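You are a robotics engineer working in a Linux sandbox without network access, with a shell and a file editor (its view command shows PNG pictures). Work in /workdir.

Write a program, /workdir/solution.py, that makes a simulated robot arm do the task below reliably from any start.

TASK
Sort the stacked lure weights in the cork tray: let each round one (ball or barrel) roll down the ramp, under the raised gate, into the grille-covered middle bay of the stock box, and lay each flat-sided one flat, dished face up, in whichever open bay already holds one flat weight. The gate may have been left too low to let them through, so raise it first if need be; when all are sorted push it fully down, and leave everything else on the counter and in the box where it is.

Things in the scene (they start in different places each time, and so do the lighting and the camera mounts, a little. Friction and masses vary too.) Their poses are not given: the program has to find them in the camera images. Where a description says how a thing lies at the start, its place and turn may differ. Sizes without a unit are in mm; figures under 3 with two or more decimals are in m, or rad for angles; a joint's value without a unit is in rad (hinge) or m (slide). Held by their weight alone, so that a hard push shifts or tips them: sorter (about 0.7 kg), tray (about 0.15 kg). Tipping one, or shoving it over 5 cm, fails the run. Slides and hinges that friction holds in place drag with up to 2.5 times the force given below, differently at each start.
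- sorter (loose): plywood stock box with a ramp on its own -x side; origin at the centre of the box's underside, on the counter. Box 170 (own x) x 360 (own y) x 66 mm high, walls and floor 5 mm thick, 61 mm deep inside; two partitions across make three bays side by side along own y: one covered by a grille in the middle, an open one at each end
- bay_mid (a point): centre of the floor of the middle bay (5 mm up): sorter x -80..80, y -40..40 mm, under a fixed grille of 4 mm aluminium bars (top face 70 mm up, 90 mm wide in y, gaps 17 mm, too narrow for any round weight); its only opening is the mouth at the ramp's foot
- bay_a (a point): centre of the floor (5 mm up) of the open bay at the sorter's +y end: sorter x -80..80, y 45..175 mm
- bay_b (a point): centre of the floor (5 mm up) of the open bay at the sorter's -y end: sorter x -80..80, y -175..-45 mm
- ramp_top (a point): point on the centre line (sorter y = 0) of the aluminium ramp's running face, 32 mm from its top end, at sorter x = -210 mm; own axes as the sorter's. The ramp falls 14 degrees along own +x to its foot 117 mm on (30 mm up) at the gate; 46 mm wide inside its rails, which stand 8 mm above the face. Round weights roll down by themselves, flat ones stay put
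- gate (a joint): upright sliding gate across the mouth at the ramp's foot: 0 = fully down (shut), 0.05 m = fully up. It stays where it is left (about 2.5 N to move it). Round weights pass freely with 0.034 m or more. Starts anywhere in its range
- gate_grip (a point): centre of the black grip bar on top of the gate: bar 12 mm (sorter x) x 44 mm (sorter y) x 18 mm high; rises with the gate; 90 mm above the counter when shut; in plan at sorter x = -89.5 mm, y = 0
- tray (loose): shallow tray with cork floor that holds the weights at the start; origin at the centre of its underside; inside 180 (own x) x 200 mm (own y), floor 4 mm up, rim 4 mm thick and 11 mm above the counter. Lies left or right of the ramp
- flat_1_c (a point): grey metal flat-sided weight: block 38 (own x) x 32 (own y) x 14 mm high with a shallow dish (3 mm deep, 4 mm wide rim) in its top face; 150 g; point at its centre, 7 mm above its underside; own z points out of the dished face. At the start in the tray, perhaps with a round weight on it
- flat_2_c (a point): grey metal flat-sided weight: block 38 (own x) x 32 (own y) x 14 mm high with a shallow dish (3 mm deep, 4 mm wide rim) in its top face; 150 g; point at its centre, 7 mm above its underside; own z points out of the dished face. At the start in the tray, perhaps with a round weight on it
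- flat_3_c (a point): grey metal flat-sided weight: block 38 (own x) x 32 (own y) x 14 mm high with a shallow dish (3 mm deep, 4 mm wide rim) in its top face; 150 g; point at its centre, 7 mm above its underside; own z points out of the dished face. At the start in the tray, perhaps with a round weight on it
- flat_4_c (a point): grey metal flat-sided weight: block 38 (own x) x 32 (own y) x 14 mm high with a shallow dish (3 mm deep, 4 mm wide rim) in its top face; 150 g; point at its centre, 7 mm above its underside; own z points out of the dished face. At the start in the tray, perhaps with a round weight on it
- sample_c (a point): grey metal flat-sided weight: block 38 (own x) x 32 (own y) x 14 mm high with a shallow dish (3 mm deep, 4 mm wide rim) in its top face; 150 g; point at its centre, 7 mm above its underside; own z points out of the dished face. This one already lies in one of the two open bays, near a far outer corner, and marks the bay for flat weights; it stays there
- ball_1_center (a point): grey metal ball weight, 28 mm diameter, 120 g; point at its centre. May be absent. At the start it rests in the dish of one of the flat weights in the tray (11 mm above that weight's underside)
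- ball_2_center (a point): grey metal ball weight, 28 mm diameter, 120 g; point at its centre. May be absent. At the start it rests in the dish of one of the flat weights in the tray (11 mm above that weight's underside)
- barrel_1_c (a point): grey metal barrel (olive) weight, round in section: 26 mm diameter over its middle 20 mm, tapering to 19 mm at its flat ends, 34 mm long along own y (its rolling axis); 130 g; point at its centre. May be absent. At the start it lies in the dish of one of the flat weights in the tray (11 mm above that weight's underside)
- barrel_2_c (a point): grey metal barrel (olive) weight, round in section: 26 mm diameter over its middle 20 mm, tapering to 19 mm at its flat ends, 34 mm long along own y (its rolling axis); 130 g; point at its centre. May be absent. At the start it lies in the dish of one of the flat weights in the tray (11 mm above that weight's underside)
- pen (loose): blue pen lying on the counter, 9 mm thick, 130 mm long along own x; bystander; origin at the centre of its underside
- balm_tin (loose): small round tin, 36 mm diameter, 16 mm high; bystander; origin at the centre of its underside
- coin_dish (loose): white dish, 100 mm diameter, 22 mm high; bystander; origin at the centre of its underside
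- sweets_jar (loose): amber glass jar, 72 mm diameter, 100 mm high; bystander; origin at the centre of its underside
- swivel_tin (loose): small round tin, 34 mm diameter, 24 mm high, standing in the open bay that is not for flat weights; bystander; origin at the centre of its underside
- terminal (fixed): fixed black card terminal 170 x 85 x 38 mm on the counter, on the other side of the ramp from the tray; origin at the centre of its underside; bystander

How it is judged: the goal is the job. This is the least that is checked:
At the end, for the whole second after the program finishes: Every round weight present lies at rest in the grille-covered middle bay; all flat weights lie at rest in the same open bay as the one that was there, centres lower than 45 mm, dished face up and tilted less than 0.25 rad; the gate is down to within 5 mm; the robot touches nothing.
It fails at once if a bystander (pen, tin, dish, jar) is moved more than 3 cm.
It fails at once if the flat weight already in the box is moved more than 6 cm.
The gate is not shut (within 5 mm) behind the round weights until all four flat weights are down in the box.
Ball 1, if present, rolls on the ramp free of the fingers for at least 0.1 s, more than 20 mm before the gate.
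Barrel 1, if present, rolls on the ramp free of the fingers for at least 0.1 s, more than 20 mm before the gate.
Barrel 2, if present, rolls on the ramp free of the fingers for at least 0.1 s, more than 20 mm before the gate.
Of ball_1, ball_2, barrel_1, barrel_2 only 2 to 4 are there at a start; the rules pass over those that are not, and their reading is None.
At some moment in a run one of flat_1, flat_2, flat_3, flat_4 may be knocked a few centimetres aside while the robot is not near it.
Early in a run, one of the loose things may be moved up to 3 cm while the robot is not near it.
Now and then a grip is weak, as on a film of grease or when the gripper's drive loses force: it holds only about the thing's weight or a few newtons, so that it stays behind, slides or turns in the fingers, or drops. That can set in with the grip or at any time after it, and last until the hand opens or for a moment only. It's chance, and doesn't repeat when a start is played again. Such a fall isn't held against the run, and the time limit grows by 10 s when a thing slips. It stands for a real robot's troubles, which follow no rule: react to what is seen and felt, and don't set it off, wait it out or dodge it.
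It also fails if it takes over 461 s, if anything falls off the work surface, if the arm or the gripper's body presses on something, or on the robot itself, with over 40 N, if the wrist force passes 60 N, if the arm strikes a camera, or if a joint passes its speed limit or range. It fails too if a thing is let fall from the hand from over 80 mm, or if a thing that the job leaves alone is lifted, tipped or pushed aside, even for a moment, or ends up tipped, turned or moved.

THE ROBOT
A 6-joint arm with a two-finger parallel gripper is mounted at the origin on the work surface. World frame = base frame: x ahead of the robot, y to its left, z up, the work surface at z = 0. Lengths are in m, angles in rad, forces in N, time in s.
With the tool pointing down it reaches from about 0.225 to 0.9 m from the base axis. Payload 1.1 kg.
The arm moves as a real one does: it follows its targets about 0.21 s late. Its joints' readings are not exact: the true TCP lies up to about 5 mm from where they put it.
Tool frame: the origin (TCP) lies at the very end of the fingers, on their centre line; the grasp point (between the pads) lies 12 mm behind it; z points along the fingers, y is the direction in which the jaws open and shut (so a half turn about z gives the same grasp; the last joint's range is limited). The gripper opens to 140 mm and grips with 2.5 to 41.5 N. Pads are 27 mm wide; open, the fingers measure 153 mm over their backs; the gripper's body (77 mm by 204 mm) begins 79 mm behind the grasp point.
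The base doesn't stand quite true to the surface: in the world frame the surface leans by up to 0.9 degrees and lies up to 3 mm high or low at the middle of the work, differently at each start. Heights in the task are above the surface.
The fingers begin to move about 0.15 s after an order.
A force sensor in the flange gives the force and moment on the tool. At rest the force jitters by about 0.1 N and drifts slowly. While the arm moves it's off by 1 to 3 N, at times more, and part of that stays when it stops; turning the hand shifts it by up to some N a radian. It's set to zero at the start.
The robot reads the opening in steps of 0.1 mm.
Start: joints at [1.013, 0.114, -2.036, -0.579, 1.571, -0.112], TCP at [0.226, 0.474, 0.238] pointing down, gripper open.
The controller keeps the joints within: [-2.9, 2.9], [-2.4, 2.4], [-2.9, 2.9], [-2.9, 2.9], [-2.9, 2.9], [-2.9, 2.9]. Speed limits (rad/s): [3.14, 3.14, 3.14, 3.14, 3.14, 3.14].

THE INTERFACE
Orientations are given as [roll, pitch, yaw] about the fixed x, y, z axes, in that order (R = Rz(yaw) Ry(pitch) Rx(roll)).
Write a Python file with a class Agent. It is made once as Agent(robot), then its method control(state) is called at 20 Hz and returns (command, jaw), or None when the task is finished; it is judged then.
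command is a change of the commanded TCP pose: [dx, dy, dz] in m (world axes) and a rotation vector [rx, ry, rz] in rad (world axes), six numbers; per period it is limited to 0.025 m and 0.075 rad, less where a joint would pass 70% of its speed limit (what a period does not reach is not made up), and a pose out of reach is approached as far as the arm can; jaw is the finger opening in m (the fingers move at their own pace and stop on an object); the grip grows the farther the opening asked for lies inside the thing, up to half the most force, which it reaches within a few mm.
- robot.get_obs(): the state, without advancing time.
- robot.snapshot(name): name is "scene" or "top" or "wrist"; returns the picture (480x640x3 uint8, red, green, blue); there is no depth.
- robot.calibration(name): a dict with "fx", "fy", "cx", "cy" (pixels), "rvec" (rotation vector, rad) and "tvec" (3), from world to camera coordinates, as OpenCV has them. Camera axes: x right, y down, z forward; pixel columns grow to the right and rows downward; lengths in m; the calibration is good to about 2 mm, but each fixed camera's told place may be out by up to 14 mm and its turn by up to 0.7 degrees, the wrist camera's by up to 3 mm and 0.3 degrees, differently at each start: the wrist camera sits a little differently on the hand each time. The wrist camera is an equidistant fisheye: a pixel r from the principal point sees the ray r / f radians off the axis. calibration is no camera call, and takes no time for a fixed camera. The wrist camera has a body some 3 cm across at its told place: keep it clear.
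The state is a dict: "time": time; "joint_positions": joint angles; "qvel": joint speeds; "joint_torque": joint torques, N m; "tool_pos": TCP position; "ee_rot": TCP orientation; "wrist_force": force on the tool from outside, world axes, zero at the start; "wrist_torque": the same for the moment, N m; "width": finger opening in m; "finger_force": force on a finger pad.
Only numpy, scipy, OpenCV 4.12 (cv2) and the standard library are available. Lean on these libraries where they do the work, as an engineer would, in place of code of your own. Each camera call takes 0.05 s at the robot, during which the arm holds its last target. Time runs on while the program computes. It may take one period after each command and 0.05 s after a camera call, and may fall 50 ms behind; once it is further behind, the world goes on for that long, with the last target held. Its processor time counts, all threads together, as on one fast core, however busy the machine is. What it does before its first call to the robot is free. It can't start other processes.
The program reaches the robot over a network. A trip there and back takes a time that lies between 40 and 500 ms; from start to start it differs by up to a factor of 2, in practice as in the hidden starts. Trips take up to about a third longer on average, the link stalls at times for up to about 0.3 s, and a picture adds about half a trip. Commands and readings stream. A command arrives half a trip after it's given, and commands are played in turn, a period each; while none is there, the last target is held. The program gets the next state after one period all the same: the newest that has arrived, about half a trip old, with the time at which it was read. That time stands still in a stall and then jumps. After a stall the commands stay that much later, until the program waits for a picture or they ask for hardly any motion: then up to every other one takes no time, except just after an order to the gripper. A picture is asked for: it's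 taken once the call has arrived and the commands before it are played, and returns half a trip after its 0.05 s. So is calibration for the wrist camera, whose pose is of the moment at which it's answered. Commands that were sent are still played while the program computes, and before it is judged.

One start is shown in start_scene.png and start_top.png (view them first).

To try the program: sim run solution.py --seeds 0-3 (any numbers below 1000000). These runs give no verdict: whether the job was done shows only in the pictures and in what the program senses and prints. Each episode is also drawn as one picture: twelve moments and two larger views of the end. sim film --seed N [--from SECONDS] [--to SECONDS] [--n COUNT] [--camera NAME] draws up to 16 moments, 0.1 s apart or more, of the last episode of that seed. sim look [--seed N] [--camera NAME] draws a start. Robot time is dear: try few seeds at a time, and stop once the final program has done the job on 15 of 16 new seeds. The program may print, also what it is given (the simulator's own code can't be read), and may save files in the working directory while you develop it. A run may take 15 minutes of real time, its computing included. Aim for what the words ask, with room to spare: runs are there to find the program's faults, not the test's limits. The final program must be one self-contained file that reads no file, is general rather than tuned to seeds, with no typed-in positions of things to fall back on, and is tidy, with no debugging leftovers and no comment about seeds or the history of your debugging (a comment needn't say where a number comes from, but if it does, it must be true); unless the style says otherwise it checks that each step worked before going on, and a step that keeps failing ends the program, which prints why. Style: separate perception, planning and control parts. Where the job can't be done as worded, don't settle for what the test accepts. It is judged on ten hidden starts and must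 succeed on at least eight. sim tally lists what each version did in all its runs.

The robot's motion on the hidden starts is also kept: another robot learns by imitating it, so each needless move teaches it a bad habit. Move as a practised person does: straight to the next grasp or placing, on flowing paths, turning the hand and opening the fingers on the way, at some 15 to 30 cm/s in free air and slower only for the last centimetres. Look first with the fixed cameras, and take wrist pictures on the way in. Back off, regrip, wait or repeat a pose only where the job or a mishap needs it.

View /workdir/start_scene.png

View /workdir/start_top.png

```bash
cd /workdir; ls -la; sim --help; sim run --help; sim look --help; sim film --help; nproc; python3 -V; python3 -c "import cv2, scipy, numpy; print(cv2.__version__, scipy.__version__, numpy.__version__)"
```

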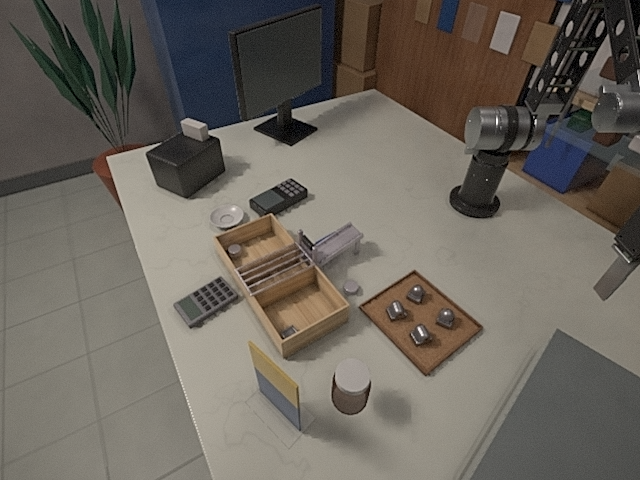

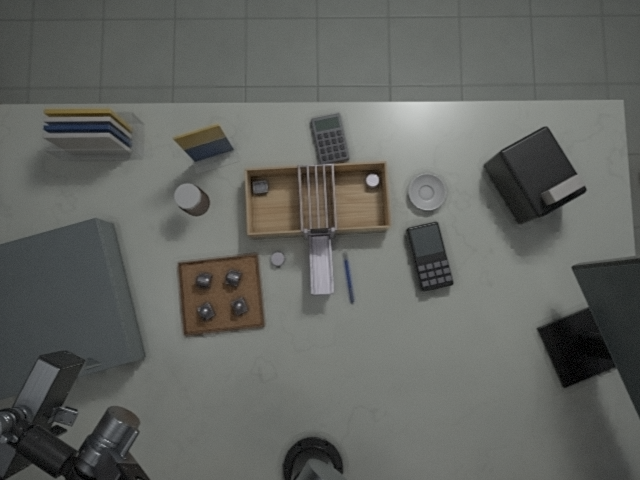

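```text
total 828
drwxr-xr-x  3 agent agent   4096 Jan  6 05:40 .
drwxr-xr-x 23 root  root    4096 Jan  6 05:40 ..
drwxr-xr-x  2 agent agent   4096 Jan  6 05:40 pics
-rw-r--r--  1 agent agent 463551 Jan  1  1970 start_scene.png
-rw-r--r--  1 agent agent 367033 Jan  1  1970 start_top.png
usage: sim [-h] {run,look,film,tally} ...

positional arguments:
  {run,look,film,tally}

options:
  -h, --help            show this help message and exit
usage: sim run [-h] [--seeds SEEDS] [--film] program

positional arguments:
  program

options:
  -h, --help     show this help message and exit
  --seeds SEEDS
  --film
usage: sim look [-h] [--seed SEED] [--camera CAMERA]

options:
  -h, --help       show this help message and exit
  --seed SEED
  --camera CAMERA
usage: sim film [-h] [--seed SEED] [--from START] [--to STOP] [--n N]
                [--camera CAMERA]

options:
  -h, --help       show this help message and exit
  --seed SEED
  --from START
  --to STOP
  --n N
  --camera CAMERA
4
Python 3.13.15
4.12.0 1.16.1 2.3.5
```

```bash
cd /workdir; for s in 1 2 3; do for c in top scene wrist; do sim look --seed $s --camera $c; done; done; ls pics; sim tally; pip list 2>/dev/null
```

```text
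picture: /workdir/pics/look_1.png
picture: /workdir/pics/look_2.png
picture: /workdir/pics/look_3.png
picture: /workdir/pics/look_4.png
picture: /workdir/pics/look_5.png
picture: /workdir/pics/look_6.png
picture: /workdir/pics/look_7.png
picture: /workdir/pics/look_8.png
picture: /workdir/pics/look_9.png
look_1.png
look_2.png
look_3.png
look_4.png
look_5.png
look_6.png
look_7.png
look_8.png
look_9.png
no runs yet
```

```bash
cd /workdir; python3 -c "
import cv2,numpy as np
I=[cv2.imread(f'pics/look_{i}.png') for i in range(1,10)]
print([i.shape for i in I])
cv2.imwrite('m.png',np.vstack([np.hstack(I[k*3:k*3+3]) for k in range(3)]))"
```

View /workdir/m.png

```text
[(480, 640, 3), (480, 640, 3), (480, 640, 3), (480, 640, 3), (480, 640, 3), (480, 640, 3), (480, 640, 3), (480, 640, 3), (480, 640, 3)]
```

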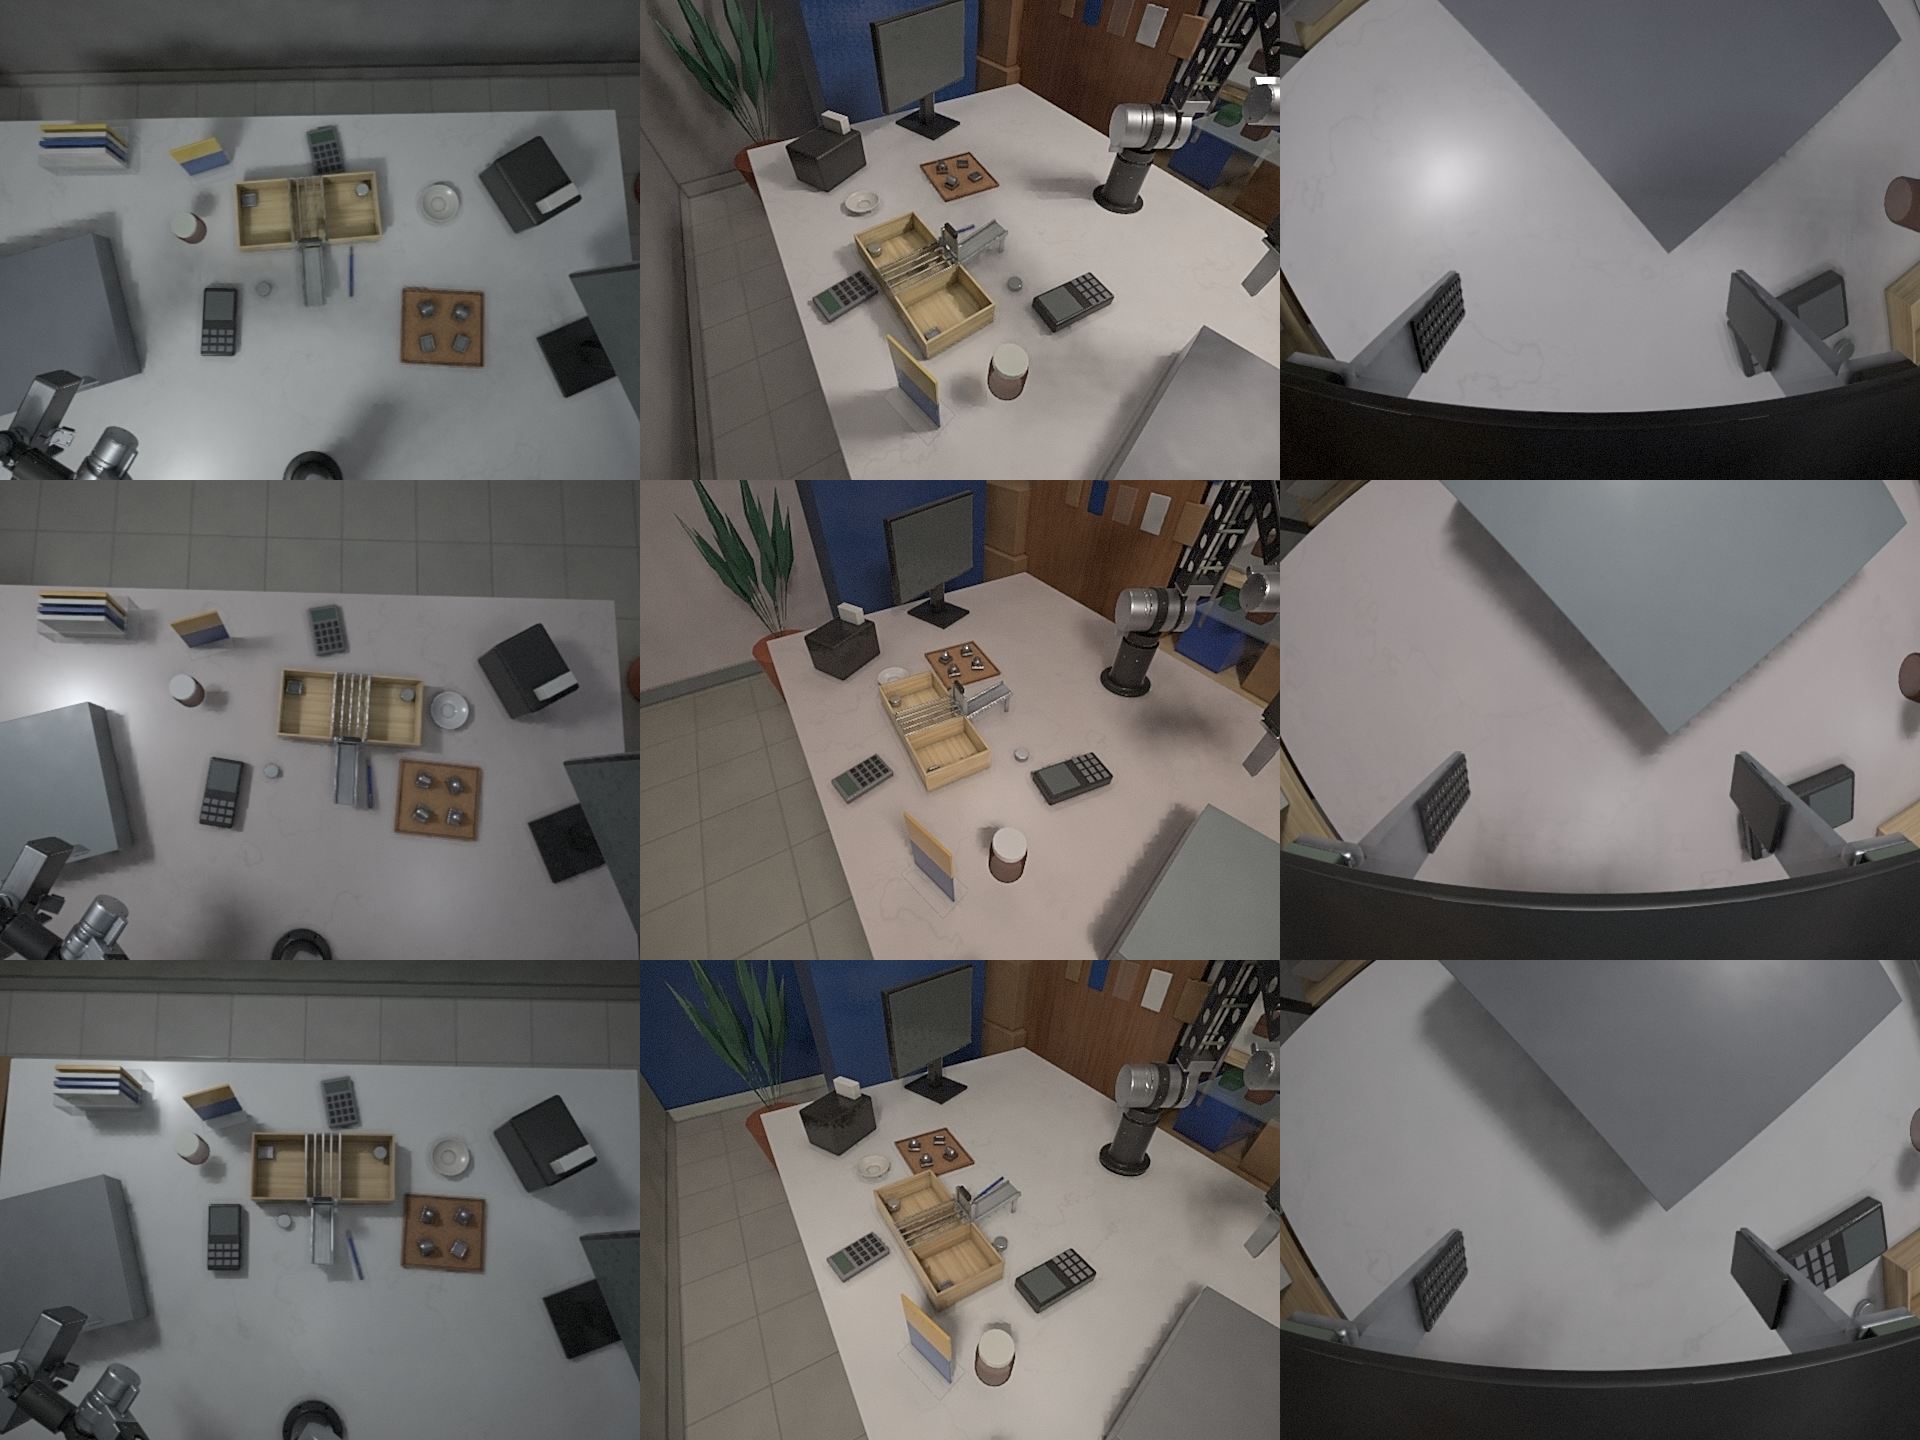

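```bash
cd /workdir; mkdir -p data; cat > probe0.py <<'E'
import numpy as np, pickle, time, os
class Agent:
    def __init__(s, robot):
        s.r=robot
    def control(s, st):
        r=s.r; d={'st':st}
        for c in ['top','scene','wrist']:
            t=r.get_obs()['time']
            d[c]=r.snapshot(c); d[c+'_cal']=r.calibration(c)
            print(c,d[c+'_cal'],t,r.get_obs()['time'])
        print(st)
        n=len([f for f in os.listdir('data') if f.startswith('p0_')])
        pickle.dump(d,open('data/p0_%d.pkl'%int(abs(d['top_cal']['tvec'][0])*1e7),'wb'))
        return None
E
time sim run probe0.py --seeds 0-1; ls data pics
```

```text
seed 0: ran (3.45 s)
  peaks (forces smoothed over 0.04 s; joint_speed as a share of its limit): {'wrist_N': 0.02, 'joint_speed': 0.0}
  printed:
    top {'fx': 482.441613849464, 'fy': 482.441613849464, 'cx': 319.01342970882, 'cy': 242.37026596046883, 'rvec': array([ 2.13756819, -2.16655579,  0.13180621]), 'tvec': array([-0.02645651,  0.59350341,  1.17345695])} 0.0 0.4167
    scene {'fx': 367.4933981234887, 'fy': 367.4933981234887, 'cx': 315.8922016363125, 'cy': 238.95774696867954, 'rvec': array([ 0.66185253,  2.66285824, -1.063647  ]), 'tvec': array([ 0.50146082, -0.10482685,  1.16078931])} 0.4167 1.0
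    wrist {'fx': 371.64829954431775, 'fy': 371.64829954431775, 'cx': 314.700616154834, 'cy': 236.31998767382254, 'rvec': array([-2.80678516,  0.63518722,  0.08694722]), 'tvec': array([0.001736  , 0.47123002, 0.55514579])} 1.0 1.9667
    {'time': 0.0, 'joint_positions': array([ 1.01299455,  0.11381276, -2.03696677, -0.5777559 ,  1.57080563,
           -0.1120201 ]), 'qvel': array([ 0.00099493, -0.00048243, -0.0014481 , -0.0002109 , -0.00157674,
            0.00047002]), 'joint_torque': array([ 1.07802678e-03, -1.46580028e+01,  1.02341581e+01, -2.19291101e+00,
           -1.63431429e-02,  1.91167422e-02]), 'tool_pos': array([0.22595244, 0.47302905, 0.23772444]), 'ee_rot': array([-3.14133443e+00,  2.21229445e-03,  1.12501493e+00]), 'wrist_force': array([0., 0., 0.]), 'wrist_torque': array([-8.21015035e-05, -1.15519438e-03,  6.98789097e-04]), 'finger_force': 0.0, 'width': 0.13968}
seed 1: ran (3.7 s)
  peaks (forces smoothed over 0.04 s; joint_speed as a share of its limit): {'wrist_N': 0.02, 'joint_speed': 0.0}
  printed:
    top {'fx': 482.441613849464, 'fy': 482.441613849464, 'cx': 319.01342970882, 'cy': 242.37026596046883, 'rvec': array([ 2.13126784, -2.1750227 ,  0.12903203]), 'tvec': array([0.00219378, 0.58007899, 1.19003956])} 0.0 0.4583
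    scene {'fx': 367.4933981234887, 'fy': 367.4933981234887, 'cx': 315.8922016363125, 'cy': 238.95774696867954, 'rvec': array([ 0.68912346,  2.63621931, -1.08063291]), 'tvec': array([ 0.50126767, -0.13138414,  1.12719087])} 0.4583 1.125
    wrist {'fx': 371.64829954431775, 'fy': 371.64829954431775, 'cx': 314.700616154834, 'cy': 236.31998767382254, 'rvec': array([-2.80615533,  0.63501837,  0.08725697]), 'tvec': array([0.00175871, 0.4710656 , 0.55509899])} 1.125 2.1917
    {'time': 0.0, 'joint_positions': array([ 1.0130108 ,  0.1144728 , -2.03699051, -0.57776433,  1.57081169,
           -0.11199538]), 'qvel': array([-0.00023774,  0.00029021, -0.00092943,  0.00135094,  0.00182303,
            0.00160731]), 'joint_torque': array([ -0.10843904, -12.57748   ,  10.34237132,  -2.19689222,
             0.0313814 ,   0.04446957]), 'tool_pos': array([0.22593626, 0.47302179, 0.23737072]), 'ee_rot': array([-3.14125298e+00,  2.88273915e-03,  1.12500665e+00]), 'wrist_force': array([0., 0., 0.]), 'wrist_torque': array([0.01338936, 0.00892573, 0.00504526]), 'finger_force': 0.0, 'width': 0.13968}
2 run
data:
p0_21937.pkl
p0_264565.pkl

pics:
look_1.png
look_2.png
look_3.png
look_4.png
look_5.png
look_6.png
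look_7.png
look_8.png
look_9.png

real	0m7.381s
user	0m0.023s
sys	0m0.015s
```

```bash
cd /workdir; cat > a.py <<'E'
import pickle,glob,numpy as np
from scipy.spatial.transform import Rotation as Ro
np.set_printoptions(precision=4,suppress=True)
for f in glob.glob('data/p0*'):
    d=pickle.load(open(f,'rb'))
    for c in ['top','scene','wrist']:
        k=d[c+'_cal'];R=Ro.from_rotvec(k['rvec']).as_matrix();C=-R.T@k['tvec'];print(c,C,R[2])
    T=Ro.from_euler('xyz',d['st']['ee_rot']).as_matrix()
    print(T); print(T.T@(C-d['st']['tool_pos'])); print(T.T@R.T)
E
python3 a.py
```

```text
top [ 0.4256 -0.0159  1.2535] [ 0.1258  0.0051 -0.992 ]
scene [0.8851 0.5174 0.6985] [-0.3592 -0.6067 -0.7091]
wrist [0.2579 0.544  0.4093] [-0.1155 -0.2405 -0.9638]
[[ 0.4312  0.9023 -0.0015]
 [ 0.9023 -0.4312 -0.0025]
 [-0.0029 -0.0003 -1.    ]]
[ 0.0774 -0.0018 -0.1722]
[[ 0.0006 -0.9645 -0.264 ]
 [ 1.      0.0007 -0.0002]
 [ 0.0004 -0.264   0.9645]]
top [ 0.4378 -0.0409  1.2396] [ 0.1282  0.0053 -0.9917]
scene [0.8704 0.5296 0.7562] [-0.3397 -0.6033 -0.7216]
wrist [0.2579 0.5439 0.4097] [-0.1151 -0.2399 -0.9639]
[[ 0.4312  0.9023 -0.0012]
 [ 0.9023 -0.4312 -0.0019]
 [-0.0022 -0.0003 -1.    ]]
[ 0.0774 -0.0018 -0.1722]
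[[ 0.0006 -0.9645 -0.264 ]
 [ 1.      0.0007 -0.0002]
 [ 0.0004 -0.264   0.9645]]
```

```bash
cd /workdir; cat > a.py <<'E'
import pickle,glob,numpy as np,cv2
rows=[]
for f in glob.glob('data/p0*'):
    d=pickle.load(open(f,'rb'))
    a=cv2.resize(d['top'][140:380,160:500,::-1],None,fx=3,fy=3,interpolation=cv2.INTER_CUBIC)
    b=cv2.resize(d['scene'][140:380,180:500,::-1],None,fx=3,fy=3,interpolation=cv2.INTER_CUBIC)
    rows.append(np.hstack([a,b]))
cv2.imwrite('m.png',np.vstack(rows))
E
python3 a.py
```

View /workdir/m.png

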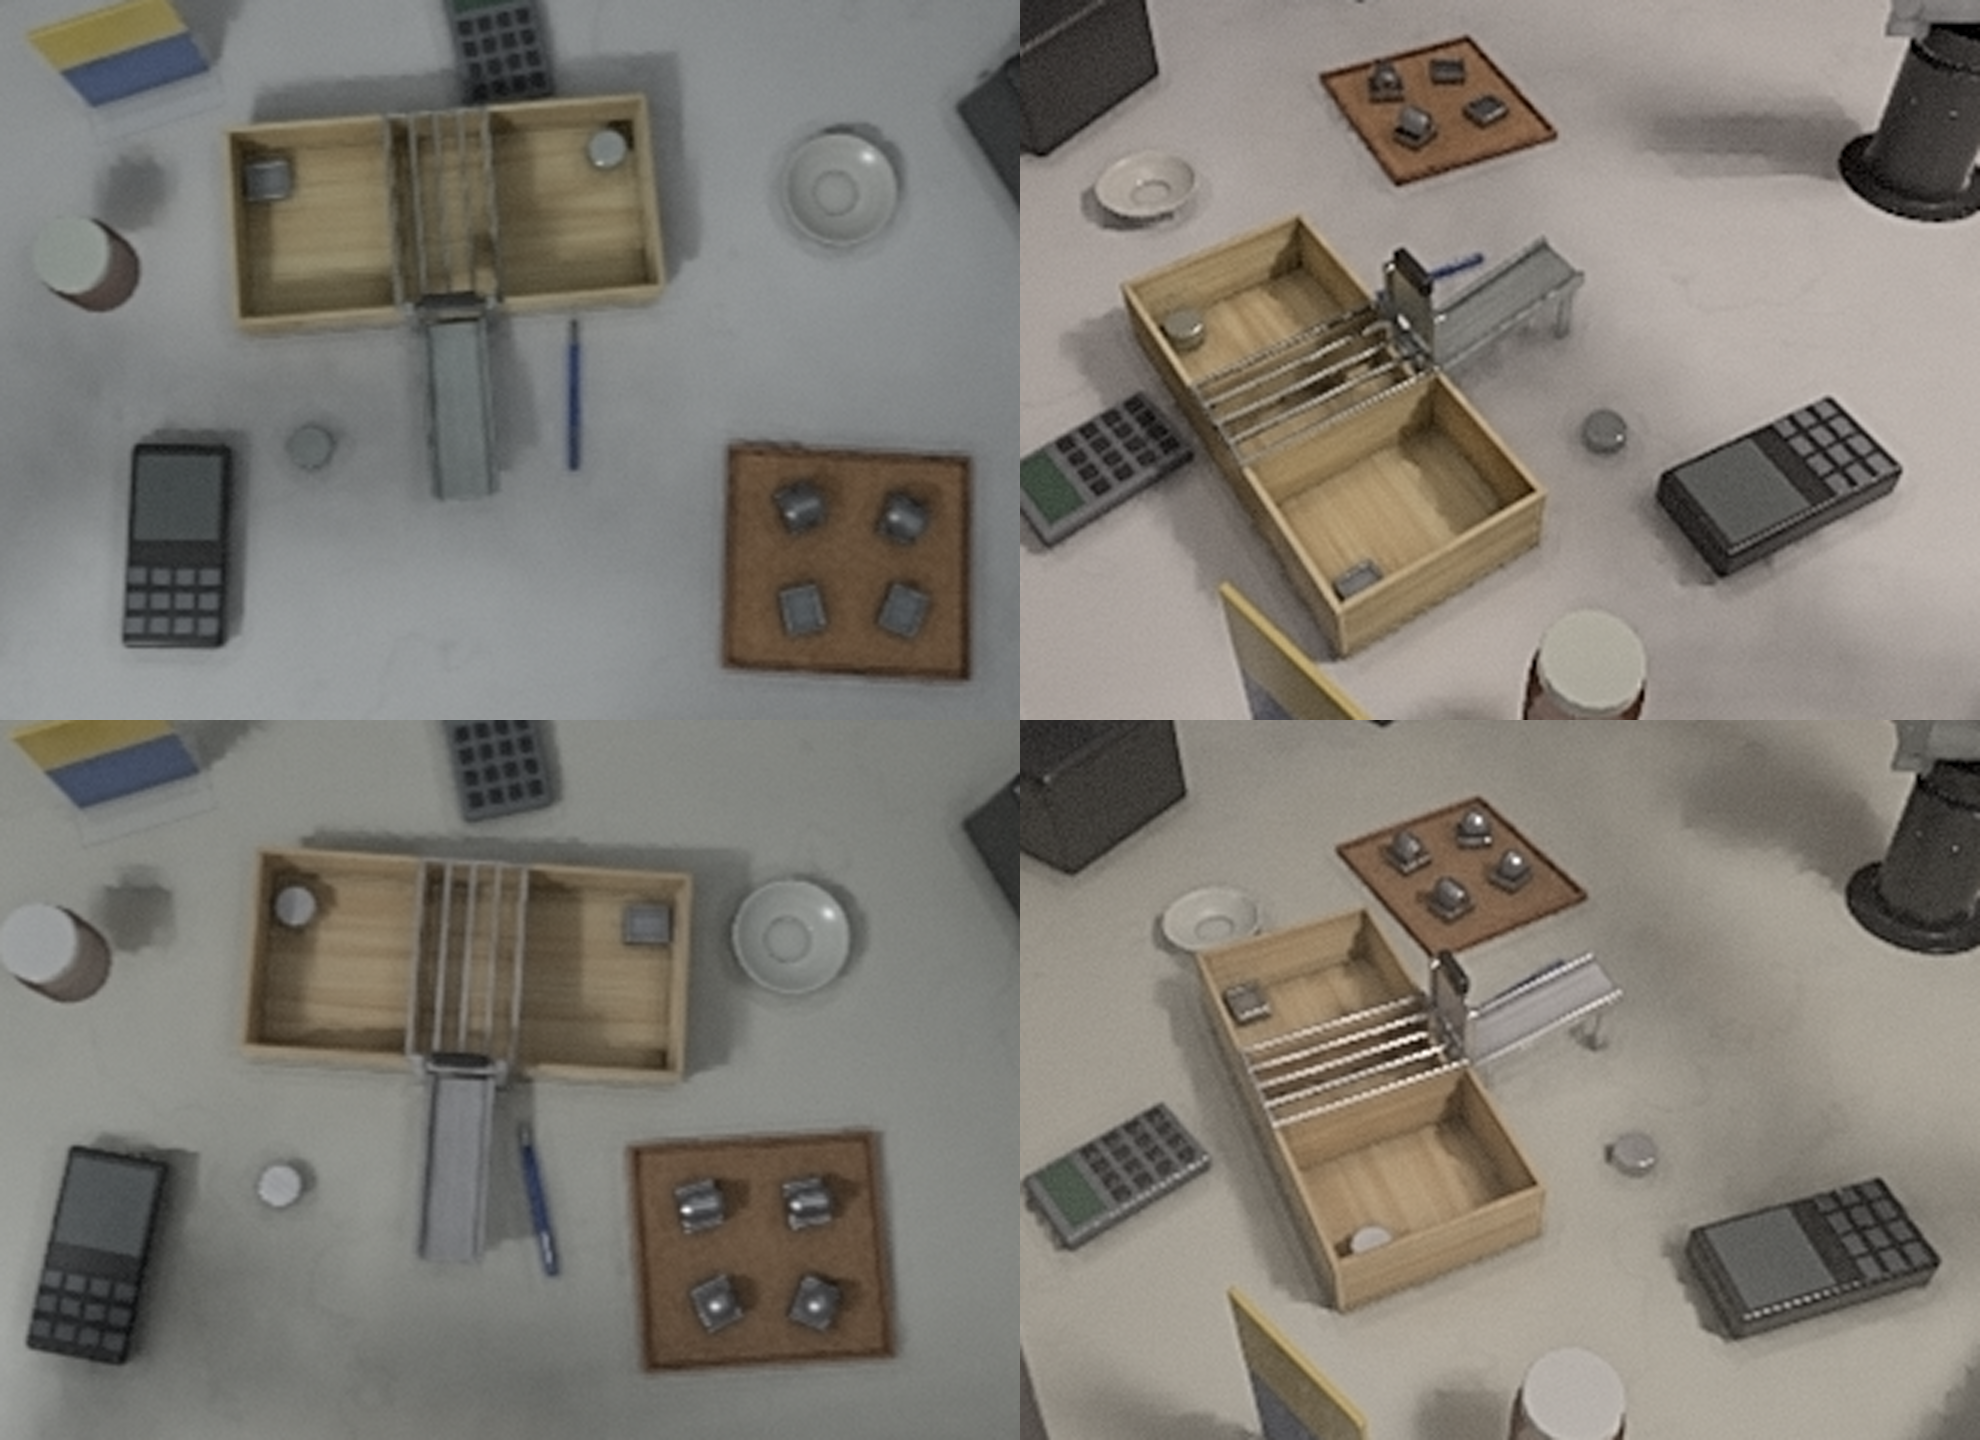

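```bash
cd /workdir; cat > probe1.py <<'E'
import numpy as np, pickle, cv2
from scipy.spatial.transform import Rotation as Ro
def down(yaw): return Ro.from_euler('xyz',[np.pi,0,yaw])
def rough(img,k):
    R=Ro.from_rotvec(k['rvec']).as_matrix();t=np.array(k['tvec'])
    out={}
    for name,z,h0,h1,size in (('box',.066,14,30,(170,360)),('tray',.011,4,15,(188,208))):
        X,Y=np.meshgrid(np.arange(.15,.9,.002),np.arange(-.6,.6,.002))
        P=np.stack([X,Y,X*0+z],-1)@R.T+t
        w=cv2.remap(img,(P[...,0]/P[...,2]*k['fx']+k['cx']).astype('f4'),(P[...,1]/P[...,2]*k['fy']+k['cy']).astype('f4'),1)
        h=cv2.cvtColor(cv2.GaussianBlur(w,(0,0),1),cv2.COLOR_RGB2HSV)
        m=((h[...,0]>=h0)&(h[...,0]<=h1)&(h[...,1]>70)).astype('f4')
        best=(-1,)
        for a in np.arange(-20,21,2):
            K=np.zeros((241,241),'f4');cv2.fillConvexPoly(K,np.int32(cv2.boxPoints(((120,120),(size[0]/2,size[1]/2),float(a)))),1)
            s=cv2.filter2D(m,-1,K);i=np.unravel_index(s.argmax(),s.shape)
            if s[i]>best[0]:best=(s[i],X[i],Y[i],np.radians(a))
        out[name]=best[1:]
    return out
class Agent:
    def __init__(s, robot):
        s.r=robot; s.g=None; s.log=[]; s.shots=[]; s.jaw=.14
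    def snap(s,c,tag):
        a=s.r.get_obs(); im=s.r.snapshot(c); b=s.r.get_obs(); k=s.r.calibration(c)
        s.shots.append(dict(cam=c,tag=tag,img=im,cal=k,st0=a,st=b,st2=s.r.get_obs())); return im,k
    def move(s,p,yaw,T):
        p0,y0=s.p.copy(),s.yaw;n=int(T*20)
        for i in range(1,n+1):
            u=i/n;u=u**3*(10-15*u+6*u*u)
            q=p0+(np.array(p)-p0)*u;y=y0+(yaw-y0)*u
            c=np.r_[q-s.p,0,0,y-s.yaw];s.p=q;s.yaw=y
            yield c
        for i in range(12): yield np.zeros(6)
    def run(s):
        s.p=s.st['tool_pos'].copy();s.yaw=s.st['ee_rot'][2]
        o=rough(*s.snap('top','start'));s.snap('scene','start');s.snap('wrist','start');print(o)
        bx,by,ba=o['box'];tx,ty,ta=o['tray']
        c,sn=np.cos(ba),np.sin(ba)
        L=lambda x,y,z:[bx+c*x-sn*y,by+sn*x+c*y,z]
        yield from s.move(L(-.09,0,.19),ba+np.pi/2,3); s.snap('wrist','gate90')
        s.jaw=.06
        yield from s.move(L(-.21,0,.12),ba,1.5); s.snap('wrist','ramp');s.snap('scene','ramp')
        yield from s.move([tx-.03,ty,.13],0,2); s.snap('wrist','tray_hi');s.snap('top','tray')
        yield from s.move([tx-.04,ty+.04,.07],0.3,1); s.snap('wrist','tray_lo')
        yield from s.move([tx+.04,ty-.04,.07],1.3,1.5); s.snap('wrist','tray_lo2');s.snap('scene','tray')
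        s.jaw=.034
        yield from s.move([tx,ty,.17],1.3,1)
        yield from s.move(L(0,np.sign(ty)*.11,.17),ba+np.pi/2,1.5); s.snap('wrist','bay')
        pickle.dump(dict(shots=s.shots,log=s.log,o=o),open('data/p1_%d.pkl'%int(abs(s.shots[0]['cal']['tvec'][0])*1e7),'wb'))
    def control(s, st):
        s.st=st
        if s.g is None: s.g=s.run()
        c=next(s.g,None)
        if c is None: return None
        s.log.append((st,s.p.copy(),s.yaw,s.jaw))
        return c,s.jaw
E
time sim run probe1.py --seeds 0-1; ls data pics
```

```text
seed 0: ran (27.11 s, 0.38 s of it while the program computed)
  peaks (forces smoothed over 0.04 s; joint_speed as a share of its limit): {'wrist_N': 0.59, 'joint_speed': 0.47}
  printed:
    {'box': (np.float64(0.6440000000000005), np.float64(-0.02799999999999947), np.float64(-0.10471975511965978)), 'tray': (np.float64(0.40600000000000025), np.float64(-0.2679999999999997), np.float64(0.03490658503988659))}
seed 1: ran (28.64 s, 0.84 s of it while the program computed)
  peaks (forces smoothed over 0.04 s; joint_speed as a share of its limit): {'wrist_N': 0.81, 'joint_speed': 0.46}
  printed:
    {'box': (np.float64(0.6600000000000005), np.float64(0.014000000000000568), np.float64(0.03490658503988659)), 'tray': (np.float64(0.3620000000000002), np.float64(-0.3159999999999997), np.float64(-0.10471975511965978))}
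seed 0 drawn, picture: /workdir/pics/film_4_0.png
seed 1 drawn, picture: /workdir/pics/film_4_1.png
2 run
data:
p0_21937.pkl
p0_264565.pkl
p1_21937.pkl
p1_264565.pkl

pics:
film_4_0.png
film_4_1.png
look_1.png
look_2.png
look_3.png
look_4.png
look_5.png
look_6.png
look_7.png
look_8.png
look_9.png

real	0m37.326s
user	0m0.044s
sys	0m0.008s
```

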